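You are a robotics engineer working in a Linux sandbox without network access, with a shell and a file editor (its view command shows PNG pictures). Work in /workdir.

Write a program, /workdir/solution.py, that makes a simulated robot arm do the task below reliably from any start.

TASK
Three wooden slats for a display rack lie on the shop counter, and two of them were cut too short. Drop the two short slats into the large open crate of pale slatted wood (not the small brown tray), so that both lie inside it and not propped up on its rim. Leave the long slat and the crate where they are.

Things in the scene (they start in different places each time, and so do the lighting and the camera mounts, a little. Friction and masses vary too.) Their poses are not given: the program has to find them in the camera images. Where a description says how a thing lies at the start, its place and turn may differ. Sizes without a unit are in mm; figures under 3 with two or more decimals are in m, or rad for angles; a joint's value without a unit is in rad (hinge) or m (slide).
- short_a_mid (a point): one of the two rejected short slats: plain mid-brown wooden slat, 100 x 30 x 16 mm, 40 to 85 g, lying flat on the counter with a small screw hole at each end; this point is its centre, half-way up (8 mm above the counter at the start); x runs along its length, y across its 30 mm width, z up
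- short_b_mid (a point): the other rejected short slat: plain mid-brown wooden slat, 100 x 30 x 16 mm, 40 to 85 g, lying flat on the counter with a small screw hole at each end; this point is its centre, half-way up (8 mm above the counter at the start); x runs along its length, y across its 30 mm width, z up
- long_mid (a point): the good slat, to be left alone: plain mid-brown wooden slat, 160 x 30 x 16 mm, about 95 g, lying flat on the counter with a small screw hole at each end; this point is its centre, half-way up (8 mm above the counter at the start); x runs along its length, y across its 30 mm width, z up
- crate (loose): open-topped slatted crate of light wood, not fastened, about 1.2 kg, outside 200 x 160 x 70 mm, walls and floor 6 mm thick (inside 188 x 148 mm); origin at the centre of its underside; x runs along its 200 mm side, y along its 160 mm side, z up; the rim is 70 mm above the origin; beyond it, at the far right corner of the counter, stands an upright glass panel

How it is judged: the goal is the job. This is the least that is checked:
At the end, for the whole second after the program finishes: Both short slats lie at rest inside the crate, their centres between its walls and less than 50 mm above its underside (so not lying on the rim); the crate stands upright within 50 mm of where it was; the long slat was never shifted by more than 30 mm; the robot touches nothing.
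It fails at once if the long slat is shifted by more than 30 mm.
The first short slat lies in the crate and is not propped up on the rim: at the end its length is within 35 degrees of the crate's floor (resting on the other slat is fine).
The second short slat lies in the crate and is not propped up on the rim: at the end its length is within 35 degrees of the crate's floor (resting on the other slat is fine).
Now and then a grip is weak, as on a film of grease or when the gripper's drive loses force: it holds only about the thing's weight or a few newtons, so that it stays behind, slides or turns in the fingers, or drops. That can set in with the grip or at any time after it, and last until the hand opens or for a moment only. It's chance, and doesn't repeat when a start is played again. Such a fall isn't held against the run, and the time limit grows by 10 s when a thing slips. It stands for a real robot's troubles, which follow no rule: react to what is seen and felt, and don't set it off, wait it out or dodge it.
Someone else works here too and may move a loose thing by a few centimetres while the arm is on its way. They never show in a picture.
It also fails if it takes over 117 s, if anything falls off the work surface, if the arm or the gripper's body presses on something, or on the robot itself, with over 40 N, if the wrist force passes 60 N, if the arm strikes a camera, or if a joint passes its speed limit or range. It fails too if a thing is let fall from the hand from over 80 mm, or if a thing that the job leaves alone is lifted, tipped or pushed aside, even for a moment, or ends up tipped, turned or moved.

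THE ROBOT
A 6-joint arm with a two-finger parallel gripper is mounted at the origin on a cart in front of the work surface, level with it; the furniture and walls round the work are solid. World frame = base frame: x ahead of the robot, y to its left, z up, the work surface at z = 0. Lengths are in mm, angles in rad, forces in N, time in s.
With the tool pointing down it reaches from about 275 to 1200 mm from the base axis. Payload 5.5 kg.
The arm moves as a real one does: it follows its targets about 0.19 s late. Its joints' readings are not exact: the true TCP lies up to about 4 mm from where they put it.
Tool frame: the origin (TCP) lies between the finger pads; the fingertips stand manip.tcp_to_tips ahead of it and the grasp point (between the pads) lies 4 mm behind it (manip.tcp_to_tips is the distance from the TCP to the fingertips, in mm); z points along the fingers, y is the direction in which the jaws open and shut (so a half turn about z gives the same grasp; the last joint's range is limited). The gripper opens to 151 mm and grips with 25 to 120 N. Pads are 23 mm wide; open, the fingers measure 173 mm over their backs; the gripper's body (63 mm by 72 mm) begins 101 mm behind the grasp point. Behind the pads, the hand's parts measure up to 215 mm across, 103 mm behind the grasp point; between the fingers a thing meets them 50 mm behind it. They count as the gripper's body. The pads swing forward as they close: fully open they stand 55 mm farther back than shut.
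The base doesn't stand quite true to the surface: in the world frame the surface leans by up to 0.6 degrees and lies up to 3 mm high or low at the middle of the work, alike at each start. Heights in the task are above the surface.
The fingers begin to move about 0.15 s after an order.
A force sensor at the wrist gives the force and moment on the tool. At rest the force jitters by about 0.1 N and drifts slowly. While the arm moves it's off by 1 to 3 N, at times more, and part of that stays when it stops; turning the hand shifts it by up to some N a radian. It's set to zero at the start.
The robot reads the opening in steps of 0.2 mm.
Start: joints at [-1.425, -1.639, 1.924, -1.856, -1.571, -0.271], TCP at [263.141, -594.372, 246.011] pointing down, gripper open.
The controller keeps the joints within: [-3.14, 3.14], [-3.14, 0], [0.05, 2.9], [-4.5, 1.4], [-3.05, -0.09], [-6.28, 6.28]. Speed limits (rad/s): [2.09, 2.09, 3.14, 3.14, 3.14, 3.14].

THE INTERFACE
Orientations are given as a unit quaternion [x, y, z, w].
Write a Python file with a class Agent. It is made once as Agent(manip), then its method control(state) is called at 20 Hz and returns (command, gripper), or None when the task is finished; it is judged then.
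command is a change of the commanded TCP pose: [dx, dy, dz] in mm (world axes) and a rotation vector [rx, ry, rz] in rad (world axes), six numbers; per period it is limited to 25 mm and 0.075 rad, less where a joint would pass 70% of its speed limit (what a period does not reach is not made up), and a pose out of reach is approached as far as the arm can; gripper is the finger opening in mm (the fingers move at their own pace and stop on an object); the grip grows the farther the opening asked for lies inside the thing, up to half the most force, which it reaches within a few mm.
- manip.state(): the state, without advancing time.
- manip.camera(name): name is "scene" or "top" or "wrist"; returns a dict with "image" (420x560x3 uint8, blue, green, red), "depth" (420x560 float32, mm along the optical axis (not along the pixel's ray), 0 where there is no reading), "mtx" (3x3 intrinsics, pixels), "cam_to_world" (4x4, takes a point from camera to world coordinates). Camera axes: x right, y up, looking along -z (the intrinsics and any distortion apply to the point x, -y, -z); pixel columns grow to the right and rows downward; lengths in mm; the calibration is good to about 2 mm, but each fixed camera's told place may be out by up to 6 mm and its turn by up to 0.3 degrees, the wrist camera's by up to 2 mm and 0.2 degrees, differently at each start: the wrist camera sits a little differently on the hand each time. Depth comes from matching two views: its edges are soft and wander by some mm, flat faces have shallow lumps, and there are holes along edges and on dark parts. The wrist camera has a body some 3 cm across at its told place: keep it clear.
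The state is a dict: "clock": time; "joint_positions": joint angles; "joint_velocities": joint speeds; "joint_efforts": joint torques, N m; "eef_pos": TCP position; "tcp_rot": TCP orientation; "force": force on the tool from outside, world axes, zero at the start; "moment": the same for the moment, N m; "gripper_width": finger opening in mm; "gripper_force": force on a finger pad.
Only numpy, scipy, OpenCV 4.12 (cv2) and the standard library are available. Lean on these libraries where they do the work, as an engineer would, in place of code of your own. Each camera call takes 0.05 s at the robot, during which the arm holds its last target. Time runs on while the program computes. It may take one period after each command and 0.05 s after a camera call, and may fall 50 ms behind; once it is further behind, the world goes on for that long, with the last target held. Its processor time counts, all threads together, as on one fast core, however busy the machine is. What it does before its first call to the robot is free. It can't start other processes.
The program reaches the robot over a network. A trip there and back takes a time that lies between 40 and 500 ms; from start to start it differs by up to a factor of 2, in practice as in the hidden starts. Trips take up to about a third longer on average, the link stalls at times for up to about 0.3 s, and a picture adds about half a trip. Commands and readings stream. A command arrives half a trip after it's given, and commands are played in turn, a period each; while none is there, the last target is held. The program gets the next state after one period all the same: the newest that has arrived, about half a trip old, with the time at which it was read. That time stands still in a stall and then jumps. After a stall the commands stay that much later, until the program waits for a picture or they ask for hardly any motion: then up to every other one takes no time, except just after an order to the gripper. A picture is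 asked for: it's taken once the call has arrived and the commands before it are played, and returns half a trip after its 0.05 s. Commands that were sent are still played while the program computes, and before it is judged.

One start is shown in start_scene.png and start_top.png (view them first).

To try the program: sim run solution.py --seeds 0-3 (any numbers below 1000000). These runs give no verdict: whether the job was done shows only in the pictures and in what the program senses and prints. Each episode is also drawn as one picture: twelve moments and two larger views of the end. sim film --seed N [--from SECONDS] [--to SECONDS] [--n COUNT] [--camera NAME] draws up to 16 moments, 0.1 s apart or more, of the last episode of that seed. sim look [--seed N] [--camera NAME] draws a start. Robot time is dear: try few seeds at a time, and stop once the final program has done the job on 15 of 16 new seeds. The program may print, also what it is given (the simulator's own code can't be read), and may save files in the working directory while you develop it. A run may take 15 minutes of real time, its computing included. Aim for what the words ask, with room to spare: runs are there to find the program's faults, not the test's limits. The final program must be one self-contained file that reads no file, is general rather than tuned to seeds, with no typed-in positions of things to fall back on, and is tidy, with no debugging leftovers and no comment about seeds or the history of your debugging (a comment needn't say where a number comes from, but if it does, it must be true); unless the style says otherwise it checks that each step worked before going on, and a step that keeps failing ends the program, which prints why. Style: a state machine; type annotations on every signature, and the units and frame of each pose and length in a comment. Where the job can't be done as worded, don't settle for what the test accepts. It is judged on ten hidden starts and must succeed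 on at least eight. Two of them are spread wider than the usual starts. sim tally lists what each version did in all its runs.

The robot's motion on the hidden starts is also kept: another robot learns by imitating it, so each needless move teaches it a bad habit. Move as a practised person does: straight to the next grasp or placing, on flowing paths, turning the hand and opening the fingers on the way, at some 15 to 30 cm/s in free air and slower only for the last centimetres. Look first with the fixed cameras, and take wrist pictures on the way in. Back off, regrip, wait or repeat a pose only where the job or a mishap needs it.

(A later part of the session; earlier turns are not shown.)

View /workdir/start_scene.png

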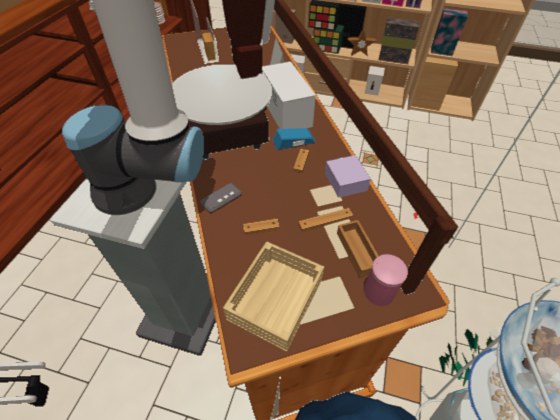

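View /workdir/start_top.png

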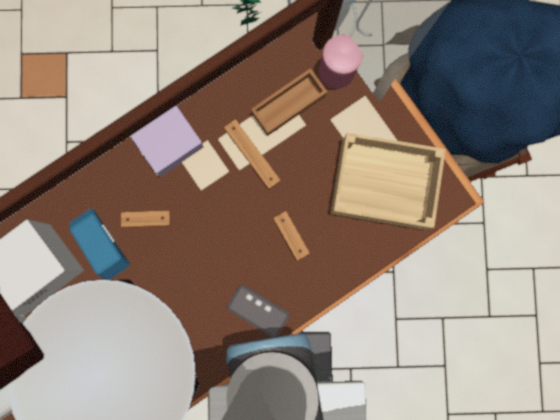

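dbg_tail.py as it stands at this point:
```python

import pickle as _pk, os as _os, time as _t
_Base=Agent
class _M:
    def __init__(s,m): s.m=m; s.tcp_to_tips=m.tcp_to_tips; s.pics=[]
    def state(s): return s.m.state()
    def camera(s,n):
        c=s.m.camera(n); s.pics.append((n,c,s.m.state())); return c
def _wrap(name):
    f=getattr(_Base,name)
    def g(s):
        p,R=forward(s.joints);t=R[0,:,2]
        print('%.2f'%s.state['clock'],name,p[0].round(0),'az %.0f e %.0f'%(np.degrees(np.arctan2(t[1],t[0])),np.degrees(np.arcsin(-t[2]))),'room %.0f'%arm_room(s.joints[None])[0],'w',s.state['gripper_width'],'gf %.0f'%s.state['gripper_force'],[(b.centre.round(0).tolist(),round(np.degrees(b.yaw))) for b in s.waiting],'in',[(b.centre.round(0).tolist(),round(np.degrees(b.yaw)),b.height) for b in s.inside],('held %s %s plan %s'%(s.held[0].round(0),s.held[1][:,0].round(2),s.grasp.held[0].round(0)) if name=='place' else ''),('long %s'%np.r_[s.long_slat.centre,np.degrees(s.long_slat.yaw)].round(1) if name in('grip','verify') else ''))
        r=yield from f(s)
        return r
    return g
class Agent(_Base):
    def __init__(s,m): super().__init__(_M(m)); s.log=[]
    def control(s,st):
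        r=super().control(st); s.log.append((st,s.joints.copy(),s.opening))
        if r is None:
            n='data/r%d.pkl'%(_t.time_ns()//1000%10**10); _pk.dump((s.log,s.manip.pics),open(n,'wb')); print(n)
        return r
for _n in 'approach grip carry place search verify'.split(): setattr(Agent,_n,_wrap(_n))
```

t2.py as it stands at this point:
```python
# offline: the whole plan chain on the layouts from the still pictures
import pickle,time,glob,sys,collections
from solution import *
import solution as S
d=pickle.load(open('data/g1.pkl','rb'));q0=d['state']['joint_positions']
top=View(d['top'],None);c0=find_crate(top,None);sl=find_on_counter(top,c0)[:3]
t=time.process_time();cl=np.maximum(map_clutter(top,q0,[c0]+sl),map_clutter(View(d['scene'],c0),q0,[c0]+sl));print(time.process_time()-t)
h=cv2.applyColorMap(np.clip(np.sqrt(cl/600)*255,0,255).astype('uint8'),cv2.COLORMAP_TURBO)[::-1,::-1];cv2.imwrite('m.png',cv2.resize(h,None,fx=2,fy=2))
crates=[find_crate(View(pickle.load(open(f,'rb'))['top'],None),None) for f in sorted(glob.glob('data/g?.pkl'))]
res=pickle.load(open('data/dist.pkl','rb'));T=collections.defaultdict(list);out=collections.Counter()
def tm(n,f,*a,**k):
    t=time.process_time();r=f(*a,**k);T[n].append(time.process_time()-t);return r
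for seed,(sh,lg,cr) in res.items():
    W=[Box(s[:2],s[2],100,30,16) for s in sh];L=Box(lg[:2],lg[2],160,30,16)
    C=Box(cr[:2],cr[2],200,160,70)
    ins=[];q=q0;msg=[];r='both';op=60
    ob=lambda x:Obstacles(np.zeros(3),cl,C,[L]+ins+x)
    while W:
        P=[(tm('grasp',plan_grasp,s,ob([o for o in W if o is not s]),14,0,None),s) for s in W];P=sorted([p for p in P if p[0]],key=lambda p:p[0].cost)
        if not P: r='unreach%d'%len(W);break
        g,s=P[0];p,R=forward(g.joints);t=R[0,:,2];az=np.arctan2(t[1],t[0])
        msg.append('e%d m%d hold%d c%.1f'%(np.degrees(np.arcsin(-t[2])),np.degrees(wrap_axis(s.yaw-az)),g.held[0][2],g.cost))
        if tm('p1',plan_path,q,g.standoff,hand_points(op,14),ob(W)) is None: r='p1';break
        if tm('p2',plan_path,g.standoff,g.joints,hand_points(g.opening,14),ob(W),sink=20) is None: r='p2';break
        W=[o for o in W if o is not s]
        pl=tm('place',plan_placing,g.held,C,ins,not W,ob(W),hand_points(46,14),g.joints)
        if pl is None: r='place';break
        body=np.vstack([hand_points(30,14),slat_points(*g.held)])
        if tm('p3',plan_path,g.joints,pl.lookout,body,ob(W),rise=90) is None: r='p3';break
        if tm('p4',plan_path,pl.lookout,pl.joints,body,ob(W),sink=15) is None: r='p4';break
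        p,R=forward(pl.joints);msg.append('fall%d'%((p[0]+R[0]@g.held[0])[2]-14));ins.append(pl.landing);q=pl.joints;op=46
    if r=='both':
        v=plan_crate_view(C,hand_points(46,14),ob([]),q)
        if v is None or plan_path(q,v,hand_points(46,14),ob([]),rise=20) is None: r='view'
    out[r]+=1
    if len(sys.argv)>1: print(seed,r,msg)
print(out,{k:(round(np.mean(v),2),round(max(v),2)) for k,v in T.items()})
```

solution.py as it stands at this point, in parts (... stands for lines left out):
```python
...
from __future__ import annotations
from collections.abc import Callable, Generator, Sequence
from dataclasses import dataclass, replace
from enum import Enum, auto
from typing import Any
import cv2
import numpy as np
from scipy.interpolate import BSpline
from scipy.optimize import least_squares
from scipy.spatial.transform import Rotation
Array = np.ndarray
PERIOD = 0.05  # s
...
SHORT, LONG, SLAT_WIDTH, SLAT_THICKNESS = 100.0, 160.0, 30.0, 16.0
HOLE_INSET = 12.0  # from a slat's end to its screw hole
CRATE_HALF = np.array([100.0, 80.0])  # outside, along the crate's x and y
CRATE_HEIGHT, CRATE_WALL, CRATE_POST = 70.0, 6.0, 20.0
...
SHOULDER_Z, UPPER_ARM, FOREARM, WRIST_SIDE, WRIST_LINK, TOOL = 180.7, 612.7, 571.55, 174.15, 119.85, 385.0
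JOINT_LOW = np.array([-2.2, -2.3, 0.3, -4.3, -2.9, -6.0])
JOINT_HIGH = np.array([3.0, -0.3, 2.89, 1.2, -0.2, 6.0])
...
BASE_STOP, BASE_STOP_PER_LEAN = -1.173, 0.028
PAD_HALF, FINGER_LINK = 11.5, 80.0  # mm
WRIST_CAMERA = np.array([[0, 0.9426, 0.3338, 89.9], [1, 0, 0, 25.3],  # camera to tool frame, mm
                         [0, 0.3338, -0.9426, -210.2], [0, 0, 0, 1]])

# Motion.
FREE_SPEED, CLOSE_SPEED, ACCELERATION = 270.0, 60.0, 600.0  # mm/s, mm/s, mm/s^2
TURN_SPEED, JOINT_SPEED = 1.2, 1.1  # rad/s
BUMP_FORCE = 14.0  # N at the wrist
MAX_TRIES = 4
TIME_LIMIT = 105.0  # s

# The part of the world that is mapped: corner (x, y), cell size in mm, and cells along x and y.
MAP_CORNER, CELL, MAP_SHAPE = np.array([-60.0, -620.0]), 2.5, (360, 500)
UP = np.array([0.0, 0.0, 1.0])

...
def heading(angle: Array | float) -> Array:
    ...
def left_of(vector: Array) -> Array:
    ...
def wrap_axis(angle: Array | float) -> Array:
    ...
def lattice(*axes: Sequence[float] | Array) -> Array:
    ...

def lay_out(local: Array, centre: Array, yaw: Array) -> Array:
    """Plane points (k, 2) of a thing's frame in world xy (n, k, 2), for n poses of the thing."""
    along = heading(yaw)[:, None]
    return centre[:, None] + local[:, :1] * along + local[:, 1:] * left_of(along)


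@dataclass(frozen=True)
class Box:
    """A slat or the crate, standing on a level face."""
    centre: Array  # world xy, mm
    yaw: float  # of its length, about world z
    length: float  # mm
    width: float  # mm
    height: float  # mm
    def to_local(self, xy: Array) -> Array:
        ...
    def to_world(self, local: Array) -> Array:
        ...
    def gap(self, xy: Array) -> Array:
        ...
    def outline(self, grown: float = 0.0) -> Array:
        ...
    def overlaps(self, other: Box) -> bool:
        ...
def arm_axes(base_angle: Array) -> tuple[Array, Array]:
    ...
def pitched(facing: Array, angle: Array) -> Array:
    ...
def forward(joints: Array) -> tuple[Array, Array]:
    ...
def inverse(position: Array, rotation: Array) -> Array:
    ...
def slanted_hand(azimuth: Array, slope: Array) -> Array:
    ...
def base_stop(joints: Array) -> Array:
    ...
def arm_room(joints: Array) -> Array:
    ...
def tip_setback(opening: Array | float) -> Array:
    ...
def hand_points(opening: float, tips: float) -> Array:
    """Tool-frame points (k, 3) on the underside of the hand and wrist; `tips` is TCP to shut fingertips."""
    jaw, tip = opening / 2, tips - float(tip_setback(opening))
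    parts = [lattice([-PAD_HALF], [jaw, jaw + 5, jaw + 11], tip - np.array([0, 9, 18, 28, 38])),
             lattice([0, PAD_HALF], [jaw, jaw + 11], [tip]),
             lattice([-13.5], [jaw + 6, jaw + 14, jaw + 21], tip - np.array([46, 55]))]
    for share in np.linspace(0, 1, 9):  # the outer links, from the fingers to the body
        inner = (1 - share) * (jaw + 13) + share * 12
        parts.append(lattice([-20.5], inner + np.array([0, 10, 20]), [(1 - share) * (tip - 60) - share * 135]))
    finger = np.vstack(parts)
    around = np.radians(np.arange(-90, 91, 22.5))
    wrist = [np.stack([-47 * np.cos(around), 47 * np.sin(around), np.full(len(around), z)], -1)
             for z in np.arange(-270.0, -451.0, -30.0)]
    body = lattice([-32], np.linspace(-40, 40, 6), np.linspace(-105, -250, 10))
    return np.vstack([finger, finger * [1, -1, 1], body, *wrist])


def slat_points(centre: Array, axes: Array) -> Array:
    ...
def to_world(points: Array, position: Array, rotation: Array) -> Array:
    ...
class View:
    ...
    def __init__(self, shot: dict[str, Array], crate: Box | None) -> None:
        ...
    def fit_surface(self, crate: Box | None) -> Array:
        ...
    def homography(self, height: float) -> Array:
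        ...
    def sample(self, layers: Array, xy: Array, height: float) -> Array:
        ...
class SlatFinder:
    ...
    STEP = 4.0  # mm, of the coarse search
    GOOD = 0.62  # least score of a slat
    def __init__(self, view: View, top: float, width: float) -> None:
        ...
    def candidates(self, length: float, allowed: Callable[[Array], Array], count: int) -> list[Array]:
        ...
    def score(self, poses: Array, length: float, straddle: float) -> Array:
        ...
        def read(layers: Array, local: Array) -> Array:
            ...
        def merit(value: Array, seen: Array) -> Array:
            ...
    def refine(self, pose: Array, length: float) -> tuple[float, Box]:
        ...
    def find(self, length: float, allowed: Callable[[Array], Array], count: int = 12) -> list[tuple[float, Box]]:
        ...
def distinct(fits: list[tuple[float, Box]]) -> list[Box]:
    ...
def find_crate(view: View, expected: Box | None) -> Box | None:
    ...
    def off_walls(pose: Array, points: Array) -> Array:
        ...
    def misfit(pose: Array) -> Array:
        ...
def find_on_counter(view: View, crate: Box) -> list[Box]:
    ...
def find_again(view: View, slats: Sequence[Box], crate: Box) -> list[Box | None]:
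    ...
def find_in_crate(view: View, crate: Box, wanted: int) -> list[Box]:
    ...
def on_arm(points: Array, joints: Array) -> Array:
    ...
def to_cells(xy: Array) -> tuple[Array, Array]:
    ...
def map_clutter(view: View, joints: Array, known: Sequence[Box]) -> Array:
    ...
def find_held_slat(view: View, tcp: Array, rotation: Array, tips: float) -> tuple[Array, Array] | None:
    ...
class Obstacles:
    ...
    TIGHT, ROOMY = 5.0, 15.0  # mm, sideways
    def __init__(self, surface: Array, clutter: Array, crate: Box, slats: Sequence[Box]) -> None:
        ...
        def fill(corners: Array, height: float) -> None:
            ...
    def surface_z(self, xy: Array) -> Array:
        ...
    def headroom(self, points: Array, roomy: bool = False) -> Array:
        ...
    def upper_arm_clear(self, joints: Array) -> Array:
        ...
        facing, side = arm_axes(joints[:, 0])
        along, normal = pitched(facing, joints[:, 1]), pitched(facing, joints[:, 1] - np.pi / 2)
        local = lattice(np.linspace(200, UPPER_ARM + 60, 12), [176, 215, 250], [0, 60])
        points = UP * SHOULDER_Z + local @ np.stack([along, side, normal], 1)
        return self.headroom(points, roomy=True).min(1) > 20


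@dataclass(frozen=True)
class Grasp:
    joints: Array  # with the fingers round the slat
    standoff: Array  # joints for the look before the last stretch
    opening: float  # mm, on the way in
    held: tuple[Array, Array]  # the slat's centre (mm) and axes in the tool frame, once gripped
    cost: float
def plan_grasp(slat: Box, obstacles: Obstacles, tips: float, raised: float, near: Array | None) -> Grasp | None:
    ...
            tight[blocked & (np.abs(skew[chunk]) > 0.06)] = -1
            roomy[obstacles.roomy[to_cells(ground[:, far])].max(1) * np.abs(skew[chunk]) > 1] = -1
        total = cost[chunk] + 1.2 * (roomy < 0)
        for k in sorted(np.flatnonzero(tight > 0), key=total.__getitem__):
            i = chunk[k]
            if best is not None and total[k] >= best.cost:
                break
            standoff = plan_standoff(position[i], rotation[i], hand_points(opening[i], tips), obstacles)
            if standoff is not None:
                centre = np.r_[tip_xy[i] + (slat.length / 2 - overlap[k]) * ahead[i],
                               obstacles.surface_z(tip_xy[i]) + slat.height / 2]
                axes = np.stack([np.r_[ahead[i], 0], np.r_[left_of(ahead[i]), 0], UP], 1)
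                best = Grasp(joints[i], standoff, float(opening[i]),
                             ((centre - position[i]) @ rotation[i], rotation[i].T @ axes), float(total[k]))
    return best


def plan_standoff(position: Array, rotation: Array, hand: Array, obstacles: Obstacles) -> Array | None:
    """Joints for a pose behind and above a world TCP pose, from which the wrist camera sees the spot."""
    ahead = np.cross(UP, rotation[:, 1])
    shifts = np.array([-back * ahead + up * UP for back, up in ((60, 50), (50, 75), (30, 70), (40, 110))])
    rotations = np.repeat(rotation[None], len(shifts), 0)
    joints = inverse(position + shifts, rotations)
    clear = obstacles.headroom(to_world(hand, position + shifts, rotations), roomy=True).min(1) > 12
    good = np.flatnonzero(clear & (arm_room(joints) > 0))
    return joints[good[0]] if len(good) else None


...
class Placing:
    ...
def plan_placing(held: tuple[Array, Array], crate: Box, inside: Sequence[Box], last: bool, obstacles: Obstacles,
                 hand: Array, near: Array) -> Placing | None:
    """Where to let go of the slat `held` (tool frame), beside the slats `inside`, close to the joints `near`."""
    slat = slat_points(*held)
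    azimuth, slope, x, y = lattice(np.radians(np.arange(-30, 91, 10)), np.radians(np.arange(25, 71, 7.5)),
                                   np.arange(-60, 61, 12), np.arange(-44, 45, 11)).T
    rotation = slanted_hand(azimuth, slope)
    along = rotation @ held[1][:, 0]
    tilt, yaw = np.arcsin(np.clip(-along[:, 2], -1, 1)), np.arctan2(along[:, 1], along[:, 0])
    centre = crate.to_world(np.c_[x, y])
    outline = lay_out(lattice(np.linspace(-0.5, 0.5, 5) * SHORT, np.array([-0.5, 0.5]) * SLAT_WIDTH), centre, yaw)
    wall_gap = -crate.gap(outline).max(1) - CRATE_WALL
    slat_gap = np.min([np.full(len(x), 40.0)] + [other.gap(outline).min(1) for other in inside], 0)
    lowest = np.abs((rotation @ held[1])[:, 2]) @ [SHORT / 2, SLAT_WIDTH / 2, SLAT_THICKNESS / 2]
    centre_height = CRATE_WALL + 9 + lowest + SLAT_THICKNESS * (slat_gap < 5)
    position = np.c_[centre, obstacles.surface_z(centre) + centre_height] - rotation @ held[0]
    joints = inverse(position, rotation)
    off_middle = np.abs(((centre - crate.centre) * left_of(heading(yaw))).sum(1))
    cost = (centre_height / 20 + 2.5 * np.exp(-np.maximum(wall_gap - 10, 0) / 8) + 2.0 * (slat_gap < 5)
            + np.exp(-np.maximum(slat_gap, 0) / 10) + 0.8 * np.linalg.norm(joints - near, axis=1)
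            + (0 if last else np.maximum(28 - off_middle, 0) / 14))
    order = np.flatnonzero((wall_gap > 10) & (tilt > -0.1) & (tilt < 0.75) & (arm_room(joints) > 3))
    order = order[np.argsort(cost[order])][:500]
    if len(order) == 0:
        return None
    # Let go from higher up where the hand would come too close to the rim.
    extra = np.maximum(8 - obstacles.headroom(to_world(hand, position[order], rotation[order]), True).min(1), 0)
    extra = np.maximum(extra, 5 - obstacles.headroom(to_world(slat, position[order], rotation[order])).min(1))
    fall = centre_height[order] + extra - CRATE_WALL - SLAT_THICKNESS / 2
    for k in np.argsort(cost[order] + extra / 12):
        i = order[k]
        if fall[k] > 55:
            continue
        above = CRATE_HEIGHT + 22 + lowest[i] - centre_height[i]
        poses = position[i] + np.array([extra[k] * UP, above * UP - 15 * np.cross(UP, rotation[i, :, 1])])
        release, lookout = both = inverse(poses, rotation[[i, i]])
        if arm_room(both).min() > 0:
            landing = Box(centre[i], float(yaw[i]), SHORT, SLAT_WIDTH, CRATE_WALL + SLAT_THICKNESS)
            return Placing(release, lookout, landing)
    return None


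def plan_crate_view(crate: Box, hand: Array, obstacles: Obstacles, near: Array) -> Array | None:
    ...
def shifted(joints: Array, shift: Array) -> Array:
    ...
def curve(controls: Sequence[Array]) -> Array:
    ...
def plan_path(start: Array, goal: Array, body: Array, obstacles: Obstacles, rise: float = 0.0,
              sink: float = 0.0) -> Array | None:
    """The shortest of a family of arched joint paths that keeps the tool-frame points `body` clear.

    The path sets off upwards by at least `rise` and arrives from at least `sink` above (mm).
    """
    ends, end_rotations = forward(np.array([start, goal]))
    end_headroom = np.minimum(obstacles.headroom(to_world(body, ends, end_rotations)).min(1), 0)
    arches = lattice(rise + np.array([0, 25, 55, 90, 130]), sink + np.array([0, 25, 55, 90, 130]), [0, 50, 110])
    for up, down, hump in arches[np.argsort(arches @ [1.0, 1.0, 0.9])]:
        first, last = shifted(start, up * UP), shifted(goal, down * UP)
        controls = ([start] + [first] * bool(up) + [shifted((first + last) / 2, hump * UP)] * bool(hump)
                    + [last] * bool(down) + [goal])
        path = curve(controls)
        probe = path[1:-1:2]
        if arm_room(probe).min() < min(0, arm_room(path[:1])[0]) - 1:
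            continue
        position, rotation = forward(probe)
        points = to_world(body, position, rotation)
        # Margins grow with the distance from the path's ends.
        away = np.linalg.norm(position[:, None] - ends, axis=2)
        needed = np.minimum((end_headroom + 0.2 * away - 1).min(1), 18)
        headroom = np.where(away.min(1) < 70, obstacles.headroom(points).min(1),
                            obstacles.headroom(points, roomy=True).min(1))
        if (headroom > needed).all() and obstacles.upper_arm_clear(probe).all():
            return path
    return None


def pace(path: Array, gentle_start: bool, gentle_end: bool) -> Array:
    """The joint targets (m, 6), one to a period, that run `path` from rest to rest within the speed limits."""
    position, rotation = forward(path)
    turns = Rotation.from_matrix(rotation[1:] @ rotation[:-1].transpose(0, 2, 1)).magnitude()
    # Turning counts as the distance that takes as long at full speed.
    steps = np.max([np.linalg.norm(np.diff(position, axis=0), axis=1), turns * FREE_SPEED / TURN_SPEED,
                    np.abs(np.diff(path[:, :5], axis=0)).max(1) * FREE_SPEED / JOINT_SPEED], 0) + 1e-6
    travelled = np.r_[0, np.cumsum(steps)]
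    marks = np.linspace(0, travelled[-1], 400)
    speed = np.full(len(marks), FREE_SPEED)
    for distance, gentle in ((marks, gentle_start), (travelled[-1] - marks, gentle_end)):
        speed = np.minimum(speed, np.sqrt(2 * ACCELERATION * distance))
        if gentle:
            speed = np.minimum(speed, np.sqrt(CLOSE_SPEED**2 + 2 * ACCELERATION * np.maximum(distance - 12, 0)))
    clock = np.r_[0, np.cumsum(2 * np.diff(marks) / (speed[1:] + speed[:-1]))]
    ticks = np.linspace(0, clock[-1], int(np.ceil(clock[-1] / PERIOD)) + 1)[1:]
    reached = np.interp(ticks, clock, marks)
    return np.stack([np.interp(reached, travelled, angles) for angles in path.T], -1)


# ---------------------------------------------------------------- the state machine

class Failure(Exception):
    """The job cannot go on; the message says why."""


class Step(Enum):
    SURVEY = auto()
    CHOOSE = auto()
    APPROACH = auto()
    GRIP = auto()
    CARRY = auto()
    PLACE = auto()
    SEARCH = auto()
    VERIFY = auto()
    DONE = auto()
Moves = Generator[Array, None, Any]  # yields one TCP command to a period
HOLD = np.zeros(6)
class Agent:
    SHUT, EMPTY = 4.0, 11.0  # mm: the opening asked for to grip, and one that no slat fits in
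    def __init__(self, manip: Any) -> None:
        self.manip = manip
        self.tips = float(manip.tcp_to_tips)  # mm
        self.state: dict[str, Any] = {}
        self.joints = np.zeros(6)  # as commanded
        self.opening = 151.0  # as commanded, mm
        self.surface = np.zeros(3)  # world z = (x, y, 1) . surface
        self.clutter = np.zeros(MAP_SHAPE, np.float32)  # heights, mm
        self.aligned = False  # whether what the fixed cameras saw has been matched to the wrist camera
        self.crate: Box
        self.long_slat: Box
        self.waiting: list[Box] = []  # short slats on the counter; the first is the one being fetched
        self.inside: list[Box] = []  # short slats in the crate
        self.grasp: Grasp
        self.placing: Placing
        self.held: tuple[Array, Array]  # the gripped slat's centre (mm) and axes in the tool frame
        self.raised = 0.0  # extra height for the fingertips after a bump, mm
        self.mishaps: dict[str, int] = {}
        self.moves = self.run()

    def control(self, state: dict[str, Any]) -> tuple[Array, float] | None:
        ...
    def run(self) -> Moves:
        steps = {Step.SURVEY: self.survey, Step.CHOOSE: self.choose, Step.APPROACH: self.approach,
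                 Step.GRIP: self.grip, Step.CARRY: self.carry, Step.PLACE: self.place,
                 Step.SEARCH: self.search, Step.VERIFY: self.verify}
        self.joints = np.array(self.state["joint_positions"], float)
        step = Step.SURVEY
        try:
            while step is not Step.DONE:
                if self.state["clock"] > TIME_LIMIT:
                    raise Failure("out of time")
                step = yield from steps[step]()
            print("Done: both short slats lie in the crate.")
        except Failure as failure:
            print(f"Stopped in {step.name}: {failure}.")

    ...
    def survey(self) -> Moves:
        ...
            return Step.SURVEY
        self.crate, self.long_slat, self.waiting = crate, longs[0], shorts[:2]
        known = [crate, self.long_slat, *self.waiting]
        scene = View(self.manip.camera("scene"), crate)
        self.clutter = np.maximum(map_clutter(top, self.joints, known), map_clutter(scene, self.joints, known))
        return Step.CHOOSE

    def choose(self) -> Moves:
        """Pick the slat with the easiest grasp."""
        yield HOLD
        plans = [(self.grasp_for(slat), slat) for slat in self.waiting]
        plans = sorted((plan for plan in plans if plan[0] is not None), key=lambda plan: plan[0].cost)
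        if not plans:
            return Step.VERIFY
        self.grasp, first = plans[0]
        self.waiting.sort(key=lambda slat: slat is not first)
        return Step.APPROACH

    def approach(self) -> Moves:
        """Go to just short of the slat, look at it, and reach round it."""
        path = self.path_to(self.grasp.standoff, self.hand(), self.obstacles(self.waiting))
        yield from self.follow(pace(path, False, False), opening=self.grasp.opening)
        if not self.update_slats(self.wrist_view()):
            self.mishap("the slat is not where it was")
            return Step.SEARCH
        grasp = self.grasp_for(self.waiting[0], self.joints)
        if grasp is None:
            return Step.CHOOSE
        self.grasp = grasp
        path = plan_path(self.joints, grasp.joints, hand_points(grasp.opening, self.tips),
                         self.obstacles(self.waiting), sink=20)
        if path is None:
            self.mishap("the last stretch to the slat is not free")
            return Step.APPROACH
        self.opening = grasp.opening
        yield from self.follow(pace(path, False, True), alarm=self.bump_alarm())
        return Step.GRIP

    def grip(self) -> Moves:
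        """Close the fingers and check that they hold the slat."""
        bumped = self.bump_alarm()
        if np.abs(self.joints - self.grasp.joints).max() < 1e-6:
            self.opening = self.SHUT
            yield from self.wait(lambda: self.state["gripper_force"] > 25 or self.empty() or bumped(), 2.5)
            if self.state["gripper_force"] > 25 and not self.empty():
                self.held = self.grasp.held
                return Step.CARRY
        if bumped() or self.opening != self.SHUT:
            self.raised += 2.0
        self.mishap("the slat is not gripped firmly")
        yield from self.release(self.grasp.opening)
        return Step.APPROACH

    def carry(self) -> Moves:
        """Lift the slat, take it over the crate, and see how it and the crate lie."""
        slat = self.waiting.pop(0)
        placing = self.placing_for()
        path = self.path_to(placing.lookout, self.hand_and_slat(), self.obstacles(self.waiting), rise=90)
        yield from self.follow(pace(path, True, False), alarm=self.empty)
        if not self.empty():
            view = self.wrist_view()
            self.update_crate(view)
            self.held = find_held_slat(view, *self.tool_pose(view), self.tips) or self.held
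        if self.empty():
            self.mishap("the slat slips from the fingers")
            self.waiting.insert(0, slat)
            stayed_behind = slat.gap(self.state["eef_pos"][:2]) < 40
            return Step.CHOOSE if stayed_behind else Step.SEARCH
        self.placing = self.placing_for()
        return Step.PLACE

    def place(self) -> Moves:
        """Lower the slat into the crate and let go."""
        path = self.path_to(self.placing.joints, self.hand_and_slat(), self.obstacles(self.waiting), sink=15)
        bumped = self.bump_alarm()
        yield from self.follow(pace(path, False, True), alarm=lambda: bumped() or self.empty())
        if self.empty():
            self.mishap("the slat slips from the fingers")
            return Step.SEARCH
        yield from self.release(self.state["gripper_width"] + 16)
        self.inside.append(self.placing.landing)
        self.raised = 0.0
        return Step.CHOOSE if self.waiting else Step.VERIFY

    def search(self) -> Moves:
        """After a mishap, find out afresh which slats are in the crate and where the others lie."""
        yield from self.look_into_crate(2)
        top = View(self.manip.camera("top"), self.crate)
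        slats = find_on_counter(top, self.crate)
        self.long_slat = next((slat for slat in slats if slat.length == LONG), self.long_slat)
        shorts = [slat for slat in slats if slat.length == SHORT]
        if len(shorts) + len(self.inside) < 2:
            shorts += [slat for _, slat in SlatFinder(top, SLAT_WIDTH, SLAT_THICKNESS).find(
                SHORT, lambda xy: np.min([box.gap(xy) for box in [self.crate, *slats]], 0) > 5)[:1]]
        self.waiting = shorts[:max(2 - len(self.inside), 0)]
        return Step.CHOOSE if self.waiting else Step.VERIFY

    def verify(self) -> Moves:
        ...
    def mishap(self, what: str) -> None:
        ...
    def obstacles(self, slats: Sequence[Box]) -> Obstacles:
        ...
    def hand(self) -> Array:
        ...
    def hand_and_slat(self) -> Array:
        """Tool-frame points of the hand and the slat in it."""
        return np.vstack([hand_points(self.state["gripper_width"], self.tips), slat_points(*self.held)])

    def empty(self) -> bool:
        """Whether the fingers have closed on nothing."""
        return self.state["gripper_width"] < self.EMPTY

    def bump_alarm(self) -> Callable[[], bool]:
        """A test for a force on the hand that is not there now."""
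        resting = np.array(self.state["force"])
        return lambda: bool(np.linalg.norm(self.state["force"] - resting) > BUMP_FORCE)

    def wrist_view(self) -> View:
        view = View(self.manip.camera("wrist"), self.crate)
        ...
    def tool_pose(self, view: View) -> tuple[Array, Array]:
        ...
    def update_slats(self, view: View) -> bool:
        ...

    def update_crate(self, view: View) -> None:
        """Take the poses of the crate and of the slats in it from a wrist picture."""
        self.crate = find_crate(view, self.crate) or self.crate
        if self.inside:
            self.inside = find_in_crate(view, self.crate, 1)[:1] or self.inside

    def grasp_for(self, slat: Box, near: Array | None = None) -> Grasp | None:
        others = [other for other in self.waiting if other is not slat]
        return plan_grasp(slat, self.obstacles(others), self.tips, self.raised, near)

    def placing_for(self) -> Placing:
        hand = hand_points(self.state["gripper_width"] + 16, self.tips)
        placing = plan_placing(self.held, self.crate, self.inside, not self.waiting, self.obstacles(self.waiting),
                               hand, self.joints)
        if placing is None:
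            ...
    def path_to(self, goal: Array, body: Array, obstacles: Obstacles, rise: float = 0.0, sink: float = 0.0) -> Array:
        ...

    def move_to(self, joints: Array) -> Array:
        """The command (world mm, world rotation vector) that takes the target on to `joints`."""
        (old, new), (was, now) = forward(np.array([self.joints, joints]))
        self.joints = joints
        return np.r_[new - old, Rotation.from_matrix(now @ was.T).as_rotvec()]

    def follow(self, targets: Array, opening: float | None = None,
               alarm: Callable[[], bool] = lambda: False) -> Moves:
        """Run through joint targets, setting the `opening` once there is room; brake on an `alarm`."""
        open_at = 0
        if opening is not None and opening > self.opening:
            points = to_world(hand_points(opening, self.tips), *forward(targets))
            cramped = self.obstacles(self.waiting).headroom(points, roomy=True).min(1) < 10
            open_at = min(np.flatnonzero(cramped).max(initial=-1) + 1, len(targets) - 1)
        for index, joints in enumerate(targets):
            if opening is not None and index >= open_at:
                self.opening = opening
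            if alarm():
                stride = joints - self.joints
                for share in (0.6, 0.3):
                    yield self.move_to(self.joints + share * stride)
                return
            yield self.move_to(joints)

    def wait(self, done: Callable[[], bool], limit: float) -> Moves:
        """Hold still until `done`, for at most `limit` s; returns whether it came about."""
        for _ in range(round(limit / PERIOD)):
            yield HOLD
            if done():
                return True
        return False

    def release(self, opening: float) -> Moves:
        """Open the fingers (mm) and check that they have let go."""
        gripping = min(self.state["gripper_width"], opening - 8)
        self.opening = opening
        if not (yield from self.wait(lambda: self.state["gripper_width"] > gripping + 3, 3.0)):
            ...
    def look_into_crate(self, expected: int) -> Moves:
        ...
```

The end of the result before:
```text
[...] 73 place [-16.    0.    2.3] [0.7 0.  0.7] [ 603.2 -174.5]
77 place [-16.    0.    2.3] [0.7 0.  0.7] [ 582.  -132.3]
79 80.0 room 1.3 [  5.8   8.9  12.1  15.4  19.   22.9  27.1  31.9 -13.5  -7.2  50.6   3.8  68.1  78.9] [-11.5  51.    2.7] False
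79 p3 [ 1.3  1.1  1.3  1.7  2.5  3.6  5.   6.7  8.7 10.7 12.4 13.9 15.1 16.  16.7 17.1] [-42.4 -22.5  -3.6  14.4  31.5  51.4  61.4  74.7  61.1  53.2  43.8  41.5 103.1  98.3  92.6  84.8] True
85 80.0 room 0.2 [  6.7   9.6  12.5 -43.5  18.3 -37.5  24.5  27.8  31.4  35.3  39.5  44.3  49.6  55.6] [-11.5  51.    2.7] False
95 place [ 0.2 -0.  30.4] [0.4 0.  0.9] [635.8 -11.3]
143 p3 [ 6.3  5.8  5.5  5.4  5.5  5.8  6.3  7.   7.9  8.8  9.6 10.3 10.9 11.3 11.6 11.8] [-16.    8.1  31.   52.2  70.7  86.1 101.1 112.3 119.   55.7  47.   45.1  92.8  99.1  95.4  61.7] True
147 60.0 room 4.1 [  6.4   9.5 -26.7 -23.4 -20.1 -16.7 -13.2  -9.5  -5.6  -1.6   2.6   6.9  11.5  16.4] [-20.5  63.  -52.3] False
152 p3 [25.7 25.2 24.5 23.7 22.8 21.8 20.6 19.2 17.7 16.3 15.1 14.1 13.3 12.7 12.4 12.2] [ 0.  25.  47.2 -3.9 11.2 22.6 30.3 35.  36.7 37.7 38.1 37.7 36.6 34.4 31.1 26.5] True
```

```bash
cd /workdir; python3 - <<'E'
s=open('solution.py').read()
def rep(a,b,n=1):
    global s
    assert s.count(a)>=1,a
    s=s.replace(a,b)
rep("body = lattice([-32], np.linspace(-40, 40, 6)","body = lattice([-32], np.linspace(-37, 37, 6)")
a=s.index('def plan_standoff');b=s.index('@dataclass(frozen=True)\nclass Placing')
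s=s[:a]+'''def plan_standoff(position: Array, rotation: Array, looking: Array, arriving: Array,
                  obstacles: Obstacles) -> Array | None:
    """Joints for a pose behind and above a world TCP pose, from which the wrist camera sees the spot.

    The hand is the tool-frame points `looking` at the standoff, and `arriving` on its way down.
    """
    ahead = np.cross(UP, rotation[:, 1])
    for back, left, up in ((60, 0, 50), (55, 20, 55), (50, 0, 75), (40, 25, 80), (25, 0, 85), (20, 10, 110)):
        shift = up * UP - back * ahead + left * np.cross(UP, ahead)
        share = np.linspace(0, 1, 13)[:, None]
        way = position + share**2 * shift + 2 * share * (1 - share) * 20 * UP
        rotations = np.repeat(rotation[None], len(way), 0)
        joints = inverse(way[-1:], rotation[None])
        if (arm_room(joints)[0] > 0
                and obstacles.headroom(to_world(looking, way[-1:], rotation[None]), roomy=True).min() > 10
                and obstacles.headroom(to_world(arriving, way, rotations)).min() > -0.5):
            return joints[0]
    return None


@dataclass(frozen=True)
class Draw:
    """A slat that cannot be gripped where it lies is pressed with the shut fingertips and drawn nearer."""
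    joints: Array  # with the fingertips just above the slat
    standoff: Array  # joints for the look before the last stretch
    opening: float  # mm, for that look
    pull: Array  # world, mm, along the counter
    landing: Box  # where the slat should come to lie
    cost: float


def drawn(slat: Box, contact: Array, pull: Array, trailing: float) -> Box:
    """Where `slat` lies once its point `contact` (world xy) is moved by `pull` (world xy).

    With `trailing` 1 it swings in behind like a trailer; with 0 it keeps its direction.
    """
    to_centre = slat.centre - contact
    behind = np.arctan2(-pull[1], -pull[0])
    before = (np.arctan2(to_centre[1], to_centre[0]) - behind + np.pi) % (2 * np.pi) - np.pi
    turn = trailing * (2 * np.arctan(np.tan(before / 2) * np.exp(-np.linalg.norm(pull) / 70)) - before)
    return replace(slat, centre=lay_out(to_centre[None], (contact + pull)[None], np.array([turn]))[0, 0],
                   yaw=slat.yaw + turn)


def plan_draw(slat: Box, obstacles: Obstacles, tips: float, near: Array | None) -> Draw | None:
    """The shortest safe pull after which `slat`, which is not among the `obstacles`, is easy to grip."""
    end = -np.sign(heading(slat.yaw) @ heading(BASE_STOP + 0.75 * np.pi))
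    azimuth, slope, inset, side = lattice(np.radians(np.arange(-10, 76, 2)), np.radians(np.r_[6:20:1, 20:41:3]),
                                          [6, 10, 15], [-1, 0, 1]).T
    contact = slat.to_world(np.c_[end * (slat.length / 2 - inset), side * np.maximum(slat.width / 2 - inset, 0)])
    rotation = slanted_hand(azimuth, slope)
    position = np.c_[contact, obstacles.surface_z(contact) + slat.height] - rotation @ [-PAD_HALF, 0, tips]
    joints = inverse(position, rotation)
    room = arm_room(joints)
    cost = 8.0 / inset + 0.12 / slope + 0.4 * np.exp(-np.maximum(room, 0) / 6) + 0.05 * np.abs(side)
    if near is not None:
        cost += 0.5 * np.linalg.norm(joints - near, axis=1)
    hand, looking = hand_points(0, tips), hand_points(LOOK_OPENING, tips)
    order = np.flatnonzero(room > 0)
    order = order[np.argsort(cost[order])][:2500]
    points = to_world(hand, position[order], rotation[order])
    over_slat = (slat.gap(points[..., :2]) < 3) & (hand[:, 2] < -40)
    free = (obstacles.headroom(points) - slat.height * over_slat).min(1) > 3.5
    order = order[free]
    order = order[np.argsort(cost[order] + 0.6 * (obstacles.headroom(points[free], roomy=True).min(1) < 6))][:80]
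    if len(order) == 0:
        return None

    outline = lattice(np.linspace(-0.5, 0.5, 15) * slat.length, np.array([-0.5, 0.5]) * slat.width)
    best: Draw | None = None
    for distance, direction in lattice([35, 55, 80, 110, 140], np.radians([-130, -150, -110, -170, -90, 170, -70, 150])):
        if best is not None and best.cost < DRAW_COST + distance / 60 + 2.6:
            break
        flat = distance * heading(direction)
        stages = [drawn(slat, contact[order[0]], share * flat, trailing)
                  for share in np.linspace(0, 1, 9)[1:] for trailing in (0.0, 1.0)]
        swept = np.array([obstacles.tight[to_cells(stage.to_world(outline))].max() for stage in stages])
        if swept.max() > 8:
            continue
        pull = np.r_[flat, flat @ obstacles.surface[:2]]
        clear = np.ones(len(order), bool)
        for share in np.linspace(0, 1, 7)[1:]:
            moved = position[order] + share * pull
            clear &= obstacles.headroom(to_world(hand, moved, rotation[order])).min(1) > 3.5
            clear &= arm_room(inverse(moved, rotation[order])) > 0
        if not clear.any():
            continue
        landing = drawn(slat, contact[order[clear][0]], flat, TRAILING)
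        grasp = plan_grasp(landing, obstacles, tips, 0.0, None)
        if grasp is None:
            continue
        cramped = max(obstacles.roomy[to_cells(stage.to_world(outline))].max() for stage in stages[2:]) > 8
        total = DRAW_COST + distance / 60 + grasp.cost + 0.7 * cramped
        for i in order[clear][:8] if best is None or total < best.cost else []:
            above = position[i] + TOUCH_GAP * UP
            standoff = plan_standoff(above, rotation[i], looking, hand, obstacles)
            if standoff is not None:
                best = Draw(inverse(above[None], rotation[i][None])[0], standoff, LOOK_OPENING, pull, landing, total)
                break
    return best


'''+s[b:]
rep("standoff = plan_standoff(position[i], rotation[i], hand_points(opening[i], tips), obstacles)","hand = hand_points(opening[i], tips)\n            standoff = plan_standoff(position[i], rotation[i], hand, hand, obstacles)")
rep("BUMP_FORCE = 14.0  # N at the wrist\n","""BUMP_FORCE, GRIP_BUMP_FORCE = 14.0, 38.0  # N at the wrist; closing the slanted fingers itself presses down

# Drawing a slat nearer.
LOOK_OPENING = 70.0  # mm; the wrist camera sees the slat between the fingers
TOUCH_GAP, TOUCH_LEAD = 3.5, 1.3  # mm: where feeling for the slat starts, and how far the target may run ahead
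PRESS_FORCE, PRESS_STIFFNESS = 12.0, 20.0  # N, N/mm
DRAW_SPEED = 70.0  # mm/s
TRAILING = 0.7  # how much a drawn slat is expected to swing in behind the fingertips
DRAW_COST = 5.0  # of a draw, on the scale of the grasps' costs

""")
rep("np.radians(np.arange(25, 71, 7.5))","np.radians(np.arange(17.5, 71, 7.5))")
rep("(tilt > -0.1) & (tilt < 0.75)","(np.abs(tilt) < 0.75)")
# paths
rep('''        first, last = shifted(start, up * UP), shifted(goal, down * UP)
        controls = ([start] + [first] * bool(up) + [shifted((first + last) / 2, hump * UP)] * bool(hump)
                    + [last] * bool(down) + [goal])
''','''        # A tall end of the arch gets two control postures, which keeps it upright for longer.
        first = [shifted(start, height * UP) for height in (up - 45, up) if height > 5 and (height == up or up > 95)]
        last = [shifted(goal, height * UP) for height in (down, down - 45) if height > 5 and (height == down or down > 65)]
        middle = [shifted(((first or [start])[-1] + (last or [goal])[0]) / 2, hump * UP)] if hump else []
        controls = [start, *first, *middle, *last, goal]
''')
rep('''        needed = np.minimum((end_headroom + 0.2 * away - 1).min(1), 18)
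        headroom = np.where(away.min(1) < 70,''','''        needed = np.minimum((end_headroom + 0.15 * np.maximum(away - 10, 0) - 1).min(1), 18)
        headroom = np.where(away.min(1) < 120,''')
rep("def pace(path: Array, gentle_start: bool, gentle_end: bool) -> Array:","def pace(path: Array, gentle_start: bool, gentle_end: bool, top_speed: float = FREE_SPEED) -> Array:")
rep("speed = np.full(len(marks), FREE_SPEED)","speed = np.full(len(marks), top_speed)")
# state machine
rep("    GRIP = auto()\n","    DRAW = auto()\n    GRIP = auto()\n")
rep("Step.GRIP: self.grip, Step.CARRY","Step.DRAW: self.draw, Step.GRIP: self.grip, Step.CARRY")
rep("        self.grasp: Grasp\n","        self.plan: Grasp | Draw\n")
a=s.index('    def choose');b=s.index('    def carry')
s=s[:a]+'''    def choose(self) -> Moves:
        """Pick the slat that is easiest to fetch."""
        yield HOLD
        plans = [(self.plan_for(slat, None, False), slat) for slat in self.waiting]
        if all(plan is None or plan.cost > DRAW_COST for plan, _ in plans):
            plans = [(self.plan_for(slat, None, True), slat) for slat in self.waiting]
        plans = [(plan, slat) for plan, slat in plans if plan is not None]
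        if not plans:
            return Step.VERIFY
        self.plan, first = min(plans, key=lambda pair: pair[0].cost)
        self.waiting.sort(key=lambda slat: slat is not first)
        return Step.APPROACH

    def approach(self) -> Moves:
        """Go to just short of the slat, look at it, and reach round it or over its near end."""
        path = self.path_to(self.plan.standoff, self.hand(), self.obstacles(self.waiting))
        yield from self.follow(pace(path, False, False), opening=self.plan.opening)
        if not self.update_slats(self.wrist_view()):
            self.mishap("the slat is not where it was")
            return Step.SEARCH
        plan = self.plan_for(self.waiting[0], self.joints, True)
        if plan is None:
            self.mishap("seen from close by, the slat is out of safe reach")
            return Step.CHOOSE
        self.plan = plan
        opening = plan.opening if isinstance(plan, Grasp) else 0.0
        path = plan_path(self.joints, plan.joints, hand_points(opening, self.tips),
                         self.obstacles(self.waiting), sink=20)
        if path is None:
            self.mishap("the last stretch to the slat is not free")
            return Step.APPROACH
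        if not (yield from self.follow(pace(path, False, True), opening, self.bump_alarm(BUMP_FORCE))):
            self.mishap("the hand bumps into something")
            self.raised += 2.0
            return Step.APPROACH
        return Step.GRIP if isinstance(plan, Grasp) else Step.DRAW

    def draw(self) -> Moves:
        """Feel for the slat with the shut fingertips, press on it and draw it nearer."""
        self.draws += 1
        if self.draws > 2 * MAX_TRIES:
            raise Failure("the slats do not come within reach when drawn")
        free = float(self.state["force"][2])

        def press() -> float:
            return float(self.state["force"][2]) - free

        (above,), _ = forward(self.joints)
        start, depth = self.joints, 0.0  # mm below `above`
        for _ in range(round(8.0 / PERIOD)):
            reached = above[2] - self.state["eef_pos"][2]
            if press() > 5.0 or reached > 2 * TOUCH_GAP + 1:
                break
            depth = max(depth, min(depth + 0.4, reached + TOUCH_LEAD))
            yield self.move_to(shifted(start, -depth * UP))
        if press() <= 5.0:
            self.mishap("the fingertips miss the slat")
            return Step.CHOOSE
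        depth = reached + (PRESS_FORCE - press()) / PRESS_STIFFNESS
        way = np.array([shifted(start, share * self.plan.pull) for share in np.linspace(0, 1, 30)])
        for joints in pace(way, False, False, DRAW_SPEED):
            if press() > 40.0:
                self.mishap("the fingertips press too hard")
                break
            depth += 0.05 * (PRESS_FORCE - press()) / PRESS_STIFFNESS
            yield self.move_to(shifted(joints, -depth * UP))
        else:
            self.waiting[0] = self.plan.landing
        return Step.CHOOSE

    def grip(self) -> Moves:
        """Close the fingers and check that they hold the slat."""
        bumped = self.bump_alarm(GRIP_BUMP_FORCE)
        self.opening = self.SHUT
        yield from self.wait(lambda: self.state["gripper_force"] > 25 or self.empty() or bumped(), 2.0)
        if self.state["gripper_force"] > 25 and not self.empty():
            self.held = self.plan.held
            return Step.CARRY
        if bumped():
            self.raised += 2.0
        self.mishap("the slat is not gripped firmly")
        yield from self.release(self.plan.opening)
        return Step.APPROACH

'''+s[b:]
rep("        self.mishaps: dict","        self.draws = 0\n        self.mishaps: dict")
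rep("bumped = self.bump_alarm()","bumped = self.bump_alarm(BUMP_FORCE)")
rep('''def bump_alarm(self) -> Callable[[], bool]:
        """A test for a force on the hand that is not there now."""''','''def bump_alarm(self, force: float) -> Callable[[], bool]:
        """A test for a `force` (N) on the hand that is not there now."""''')
rep("resting) > BUMP_FORCE)","resting) > force)")
rep('''    def grasp_for(self, slat: Box, near: Array | None = None) -> Grasp | None:
        others = [other for other in self.waiting if other is not slat]
        return plan_grasp(slat, self.obstacles(others), self.tips, self.raised, near)
''','''    def plan_for(self, slat: Box, near: Array | None, may_draw: bool) -> Grasp | Draw | None:
        """A grasp of the slat or, if there is no good one, a way to draw it nearer; close to the joints `near`."""
        obstacles = self.obstacles([other for other in self.waiting if other is not slat])
        grasp = plan_grasp(slat, obstacles, self.tips, self.raised, near)
        if not may_draw or (grasp is not None and grasp.cost < DRAW_COST + 1):
            return grasp
        return plan_draw(slat, obstacles, self.tips, near) or grasp
''')
a=s.index('    def follow');b=s.index('    def wait')
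s=s[:a]+'''    def follow(self, targets: Array, opening: float | None = None,
               alarm: Callable[[], bool] = lambda: False) -> Moves:
        """Run through joint targets, changing to `opening` (mm) on the way; False if an `alarm` cuts that short."""
        change_at = 0
        if opening is not None and opening != self.opening:
            points = to_world(hand_points(max(opening, self.opening), self.tips), *forward(targets))
            cramped = np.flatnonzero(self.obstacles(self.waiting).headroom(points).min(1) < 6)
            if opening > self.opening:  # open once the wider hand has room, short of the path's end
                change_at = min(cramped[cramped < 0.7 * len(targets)].max(initial=-1) + 1, len(targets) - 1)
            else:  # be narrow in time
                closing = round((self.opening - opening) / FINGER_SPEED / PERIOD)
                self.opening = opening
                for _ in range(closing - cramped.min(initial=closing)):
                    yield HOLD
        for index, joints in enumerate(targets):
            if opening is not None and index >= change_at:
                self.opening = opening
            if alarm():
                stride = joints - self.joints
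                for share in (0.6, 0.3):
                    yield self.move_to(self.joints + share * stride)
                return False
            yield self.move_to(joints)
        return True

'''+s[b:]
rep("TURN_SPEED, JOINT_SPEED = 1.2, 1.1  # rad/s\n","TURN_SPEED, JOINT_SPEED = 1.2, 1.1  # rad/s\nFINGER_SPEED = 150.0  # mm/s\n")
open('solution.py','w').write(s)
s=open('dbg_tail.py').read()
s=s.replace("s.grasp.held","s.plan.held").replace("'approach grip","'approach draw grip").replace("if name in('grip','verify') else ''))","if name in('grip','verify','draw') else ''),('pull %s'%s.plan.pull.round(0) if name=='draw' else ''),('cost %.1f'%s.plan.cost if name in('grip','draw') else ''))")
open('dbg_tail.py','w').write(s)
s=open('t2.py').read()
s=s.replace("""        if not P: r='unreach%d'%len(W);break
""","""        if not P or P[0][0].cost>6:
            D=[(tm('draw',plan_draw,s,ob([o for o in W if o is not s]),14,None),s) for s in W];D=sorted([p for p in D if p[0]],key=lambda p:p[0].cost)
            if D and len(msg)<9:
                g,s=D[0];p,R=forward(g.joints);msg.append('draw e%d %s'%(np.degrees(np.arcsin(-R[0,2,2])),g.pull[:2].round()))
                if tm('p1',plan_path,q,g.standoff,hand_points(op,14),ob(W)) is None: r='d1';break
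                if tm('p2',plan_path,g.standoff,g.joints,hand_points(0,14),ob(W),sink=20) is None: r='d2';break
                W=[g.landing if o is s else o for o in W];q=shifted(g.joints,g.pull-4*UP);op=0;continue
        if not P: r='unreach%d'%len(W);break
""")
open('t2.py','w').write(s)
E
export OMP_NUM_THREADS=1 OPENBLAS_NUM_THREADS=1; python3 t2.py v | tail -100
```

```text
58 unreach1 ['e13 m23 hold40 c5.6', 'fall30']
59 both ['e33 m7 hold35 c1.8', 'fall31', 'e36 m14 hold32 c2.9', 'fall34']
60 both ['e27 m31 hold-1 c2.2', 'fall19', 'draw e26 [-48. -27.]', 'e26 m35 hold8 c2.6', 'fall36']
61 both ['e33 m56 hold6 c4.8', 'fall25', 'e20 m10 hold38 c3.9', 'fall52']
62 unreach2 []
63 both ['e33 m8 hold35 c1.6', 'fall21', 'e17 m40 hold25 c4.3', 'fall39']
65 both ['e39 m3 hold0 c0.8', 'fall9', 'e25 m4 hold32 c1.8', 'fall37']
66 unreach1 ['e25 m24 hold3 c1.9', 'fall36']
67 both ['e18 m2 hold41 c4.0', 'fall30', 'draw e23 [  0. -55.]', 'e29 m-1 hold23 c1.2', 'fall43']
68 both ['e27 m20 hold26 c1.9', 'fall27', 'e36 m6 hold0 c2.1', 'fall36']
70 unreach1 ['e29 m-13 hold9 c1.3', 'fall29']
71 both ['e38 m6 hold11 c0.9', 'fall39', 'e28 m-4 hold23 c1.4', 'fall35']
72 both ['e27 m-7 hold11 c2.4', 'fall33', 'e27 m-8 hold31 c1.5', 'fall37']
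73 both ['e47 m0 hold2 c0.6', 'fall39', 'draw e16 [-35. -42.]', 'e26 m31 hold21 c2.5', 'fall45']
74 both ['e29 m17 hold7 c1.4', 'fall17', 'draw e18 [-22. -27.]', 'e22 m30 hold12 c2.6', 'fall39']
75 unreach1 ['e33 m18 hold26 c2.0', 'fall40']
76 unreach1 ['e26 m21 hold26 c2.0', 'fall27']
77 both ['e48 m0 hold2 c0.6', 'fall41', 'draw e10 [-19. -52.]', 'e19 m9 hold32 c2.3', 'fall46']
78 unreach2 []
79 both ['e27 m9 hold11 c1.2', 'fall28', 'draw e11 [-34.  -6.]', 'e21 m22 hold27 c2.5', 'fall30']
80 unreach1 ['e28 m37 hold31 c3.8', 'fall26']
81 unreach1 ['e25 m9 hold37 c3.6', 'fall27']
82 both ['draw e38 [-34.  -6.]', 'e38 m16 hold-3 c1.2', 'fall9', 'draw e12 [-35. -42.]', 'e21 m17 hold29 c2.2', 'fall40']
83 both ['e29 m4 hold12 c1.3', 'fall27', 'draw e17 [-35. -42.]', 'e26 m-4 hold32 c1.8', 'fall31']
84 both ['e45 m-2 hold1 c0.7', 'fall11', 'draw e9 [-34.  -6.]', 'e18 m10 hold39 c2.8', 'fall49']
85 unreach1 ['draw e26 [-30. -17.]', 'e27 m20 hold6 c1.6', 'fall43']
86 unreach1 ['e19 m1 hold46 c2.7', 'fall26']
87 both ['draw e38 [-30. -17.]', 'e24 m15 hold36 c2.1', 'fall34', 'draw e12 [-48. -27.]', 'e22 m21 hold17 c2.1', 'fall42']
88 unreach1 ['draw e14 [-51. -61.]', 'e27 m17 hold18 c2.8', 'fall33']
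91 both ['e33 m14 hold-3 c1.1', 'fall49', 'e22 m-5 hold33 c2.1', 'fall49']
92 both ['e42 m2 hold1 c0.7', 'fall20', 'e27 m1 hold38 c1.8', 'fall35']
93 unreach1 ['e35 m10 hold-1 c0.9', 'fall34']
95 place ['e21 m15 hold30 c2.2']
96 unreach1 ['draw e17 [-48. -27.]', 'e24 m0 hold24 c2.8', 'fall28']
97 unreach1 ['draw e16 [-48. -27.]', 'e24 m31 hold11 c2.5', 'fall35']
98 unreach1 ['e36 m2 hold22 c1.0', 'fall25']
99 both ['e29 m17 hold27 c1.7', 'fall23', 'e33 m35 hold7 c3.5', 'fall34']
100 both ['draw e18 [-34.   6.]', 'e26 m13 hold29 c1.7', 'fall26', 'draw e14 [-69. -40.]', 'e26 m-12 hold20 c2.8', 'fall46']
101 unreach1 ['draw e17 [-30. -17.]', 'e26 m18 hold27 c2.3', 'fall27']
102 unreach1 ['e29 m14 hold19 c2.6', 'fall40']
103 both ['e35 m8 hold0 c0.9', 'fall47', 'e25 m16 hold19 c1.6', 'fall45']
104 unreach1 ['e47 m-1 hold19 c0.8', 'fall20']
105 d2 ['e28 m2 hold23 c1.4', 'fall25', 'draw e7 [-34.   6.]']
106 both ['e26 m-9 hold11 c2.8', 'fall20', 'e28 m-5 hold12 c1.2', 'fall28']
107 both ['e27 m6 hold31 c1.6', 'fall26', 'draw e38 [-34.   6.]', 'e27 m23 hold-9 c1.7', 'fall46']
108 unreach1 ['e25 m12 hold41 c3.9', 'fall27']
109 both ['e33 m12 hold-2 c1.1', 'fall48', 'e17 m-8 hold45 c4.6', 'fall34']
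112 both ['e42 m-8 hold10 c0.8', 'fall22', 'e11 m1 hold48 c5.6', 'fall36']
113 unreach1 ['draw e16 [-22. -27.]', 'e24 m0 hold34 c2.9', 'fall27']
114 both ['e25 m18 hold18 c1.7', 'fall36', 'e27 m39 hold4 c2.8', 'fall40']
115 unreach1 ['e26 m-12 hold41 c2.8', 'fall26']
118 both ['e22 m-1 hold34 c1.9', 'fall29', 'draw e14 [-48. -27.]', 'e24 m28 hold30 c2.9', 'fall28']
119 both ['e27 m-4 hold23 c1.4', 'fall25', 'e21 m9 hold32 c2.1', 'fall40']
120 both ['e25 m28 hold13 c2.2', 'fall32', 'e18 m19 hold36 c2.8', 'fall29']
121 both ['e25 m5 hold23 c1.4', 'fall35', 'draw e14 [-34.   6.]', 'e26 m16 hold28 c1.7', 'fall44']
122 both ['e29 m-7 hold11 c1.2', 'fall18', 'draw e16 [-19. -52.]', 'e26 m8 hold41 c2.6', 'fall49']
123 unreach1 ['e35 m-5 hold0 c0.8', 'fall23']
124 both ['e22 m19 hold6 c2.1', 'fall40', 'e19 m34 hold9 c3.2', 'fall44']
125 unreach1 ['draw e19 [-34.   6.]', 'e39 m-19 hold30 c3.1', 'fall28']
126 unreach1 ['e19 m38 hold17 c4.8', 'fall31']
127 both ['e39 m37 hold16 c2.4', 'fall33', 'draw e8 [-121.  -70.]', 'e33 m14 hold19 c1.2', 'fall37']
129 unreach1 ['e27 m26 hold14 c3.1', 'fall34']
130 both ['e24 m19 hold-6 c1.9', 'fall22', 'e35 m12 hold27 c2.6', 'fall34']
131 unreach1 ['e33 m34 hold8 c2.4', 'fall27']
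133 both ['e32 m15 hold8 c1.2', 'fall39', 'e23 m37 hold6 c3.0', 'fall43']
134 both ['e32 m13 hold-2 c1.1', 'fall25', 'draw e6 [-71. -84.]', 'e22 m28 hold13 c2.3', 'fall39']
135 unreach1 ['e27 m-3 hold32 c1.5', 'fall25']
136 unreach1 ['e19 m23 hold39 c3.4', 'fall31']
137 both ['e29 m14 hold8 c1.3', 'fall30', 'e14 m-9 hold45 c3.8', 'fall34']
138 both ['draw e17 [-48. -27.]', 'e24 m2 hold33 c2.9', 'fall28', 'draw e13 [-48. -27.]', 'e26 m26 hold36 c4.2', 'fall26']
139 unreach1 ['e19 m-11 hold31 c3.6', 'fall27']
140 unreach1 ['e32 m1 hold13 c1.0', 'fall27']
142 both ['draw e22 [-54. -10.]', 'e23 m31 hold-1 c2.4', 'fall39', 'draw e14 [-30. -17.]', 'e24 m0 hold45 c2.7', 'fall38']
143 both ['e27 m-5 hold23 c2.7', 'fall29', 'draw e28 [-34.  -6.]', 'e39 m22 hold29 c2.0', 'fall35']
144 unreach1 ['draw e17 [-48. -27.]', 'e29 m10 hold30 c1.7', 'fall26']
145 both ['e24 m24 hold3 c3.2', 'fall31', 'draw e12 [-22. -27.]', 'e21 m16 hold30 c2.3', 'fall30']
146 unreach1 ['e17 m27 hold38 c5.1', 'fall32']
147 p2 ['e39 m8 hold0 c2.3']
148 both ['e25 m-27 hold24 c3.5', 'fall28', 'draw e14 [-35. -42.]', 'e25 m24 hold32 c2.9', 'fall29']
149 both ['e29 m14 hold19 c1.3', 'fall25', 'e26 m22 hold5 c1.7', 'fall36']
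152 unreach1 ['e42 m3 hold33 c1.4', 'fall50']
153 both ['e27 m50 hold-8 c3.6', 'fall36', 'draw e11 [-35. -42.]', 'e21 m28 hold24 c2.7', 'fall39']
155 both ['e28 m18 hold27 c3.3', 'fall25', 'e24 m29 hold22 c3.8', 'fall28']
156 both ['e26 m24 hold37 c3.3', 'fall31', 'e21 m10 hold32 c3.4', 'fall35']
157 p2 ['draw e25 [-34.   6.]', 'e27 m21 hold17 c3.0']
158 unreach1 ['draw e32 [-48.  27.]', 'e33 m41 hold-10 c2.7', 'fall15']
159 both ['draw e17 [-54. -10.]', 'e32 m-24 hold35 c2.7', 'fall21', 'draw e20 [-30.  17.]', 'e33 m17 hold-4 c2.5', 'fall38']
160 both ['e36 m7 hold0 c0.9', 'fall12', 'e21 m-6 hold33 c2.2', 'fall52']
161 both ['e18 m-15 hold37 c4.3', 'fall28', 'draw e11 [-54. -10.]', 'e23 m0 hold34 c3.0', 'fall35']
162 both ['e25 m28 hold13 c2.2', 'fall27', 'draw e17 [-12. -33.]', 'e25 m-2 hold39 c2.3', 'fall32']
163 unreach1 ['draw e14 [-48.  27.]', 'e25 m18 hold34 c3.9', 'fall27']
164 both ['e29 m-7 hold11 c1.2', 'fall17', 'draw e16 [  0. -55.]', 'e23 m23 hold33 c2.6', 'fall42']
165 both ['draw e37 [-34.   6.]', 'e25 m27 hold1 c2.0', 'fall32', 'draw e14 [-54. -10.]', 'e22 m33 hold21 c2.9', 'fall29']
166 both ['e29 m-5 hold12 c1.3', 'fall18', 'e26 m14 hold19 c1.5', 'fall40']
167 unreach1 ['draw e23 [-12. -33.]', 'e26 m3 hold23 c2.6', 'fall26']
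168 unreach1 ['draw e14 [-54.  10.]', 'e21 m14 hold30 c3.4', 'fall30']
169 both ['e26 m26 hold-11 c1.8', 'fall20', 'e26 m40 hold-11 c3.0', 'fall37']
170 unreach1 ['e18 m48 hold8 c4.4', 'fall36']
171 both ['e48 m3 hold18 c0.8', 'fall21', 'draw e10 [-35. -42.]', 'e19 m29 hold23 c2.9', 'fall32']
Counter({'both': 83, 'unreach1': 46, 'unreach2': 5, 'p2': 3, 'd2': 2, 'place': 1}) {'grasp': (np.float64(0.02), 0.13), 'p1': (np.float64(0.01), 0.06), 'p2': (np.float64(0.0), 0.14), 'place': (np.float64(0.02), 0.03), 'p3': (np.float64(0.0), 0.13), 'p4': (np.float64(0.0), 0.0), 'draw': (np.float64(0.21), 1.13)}
```

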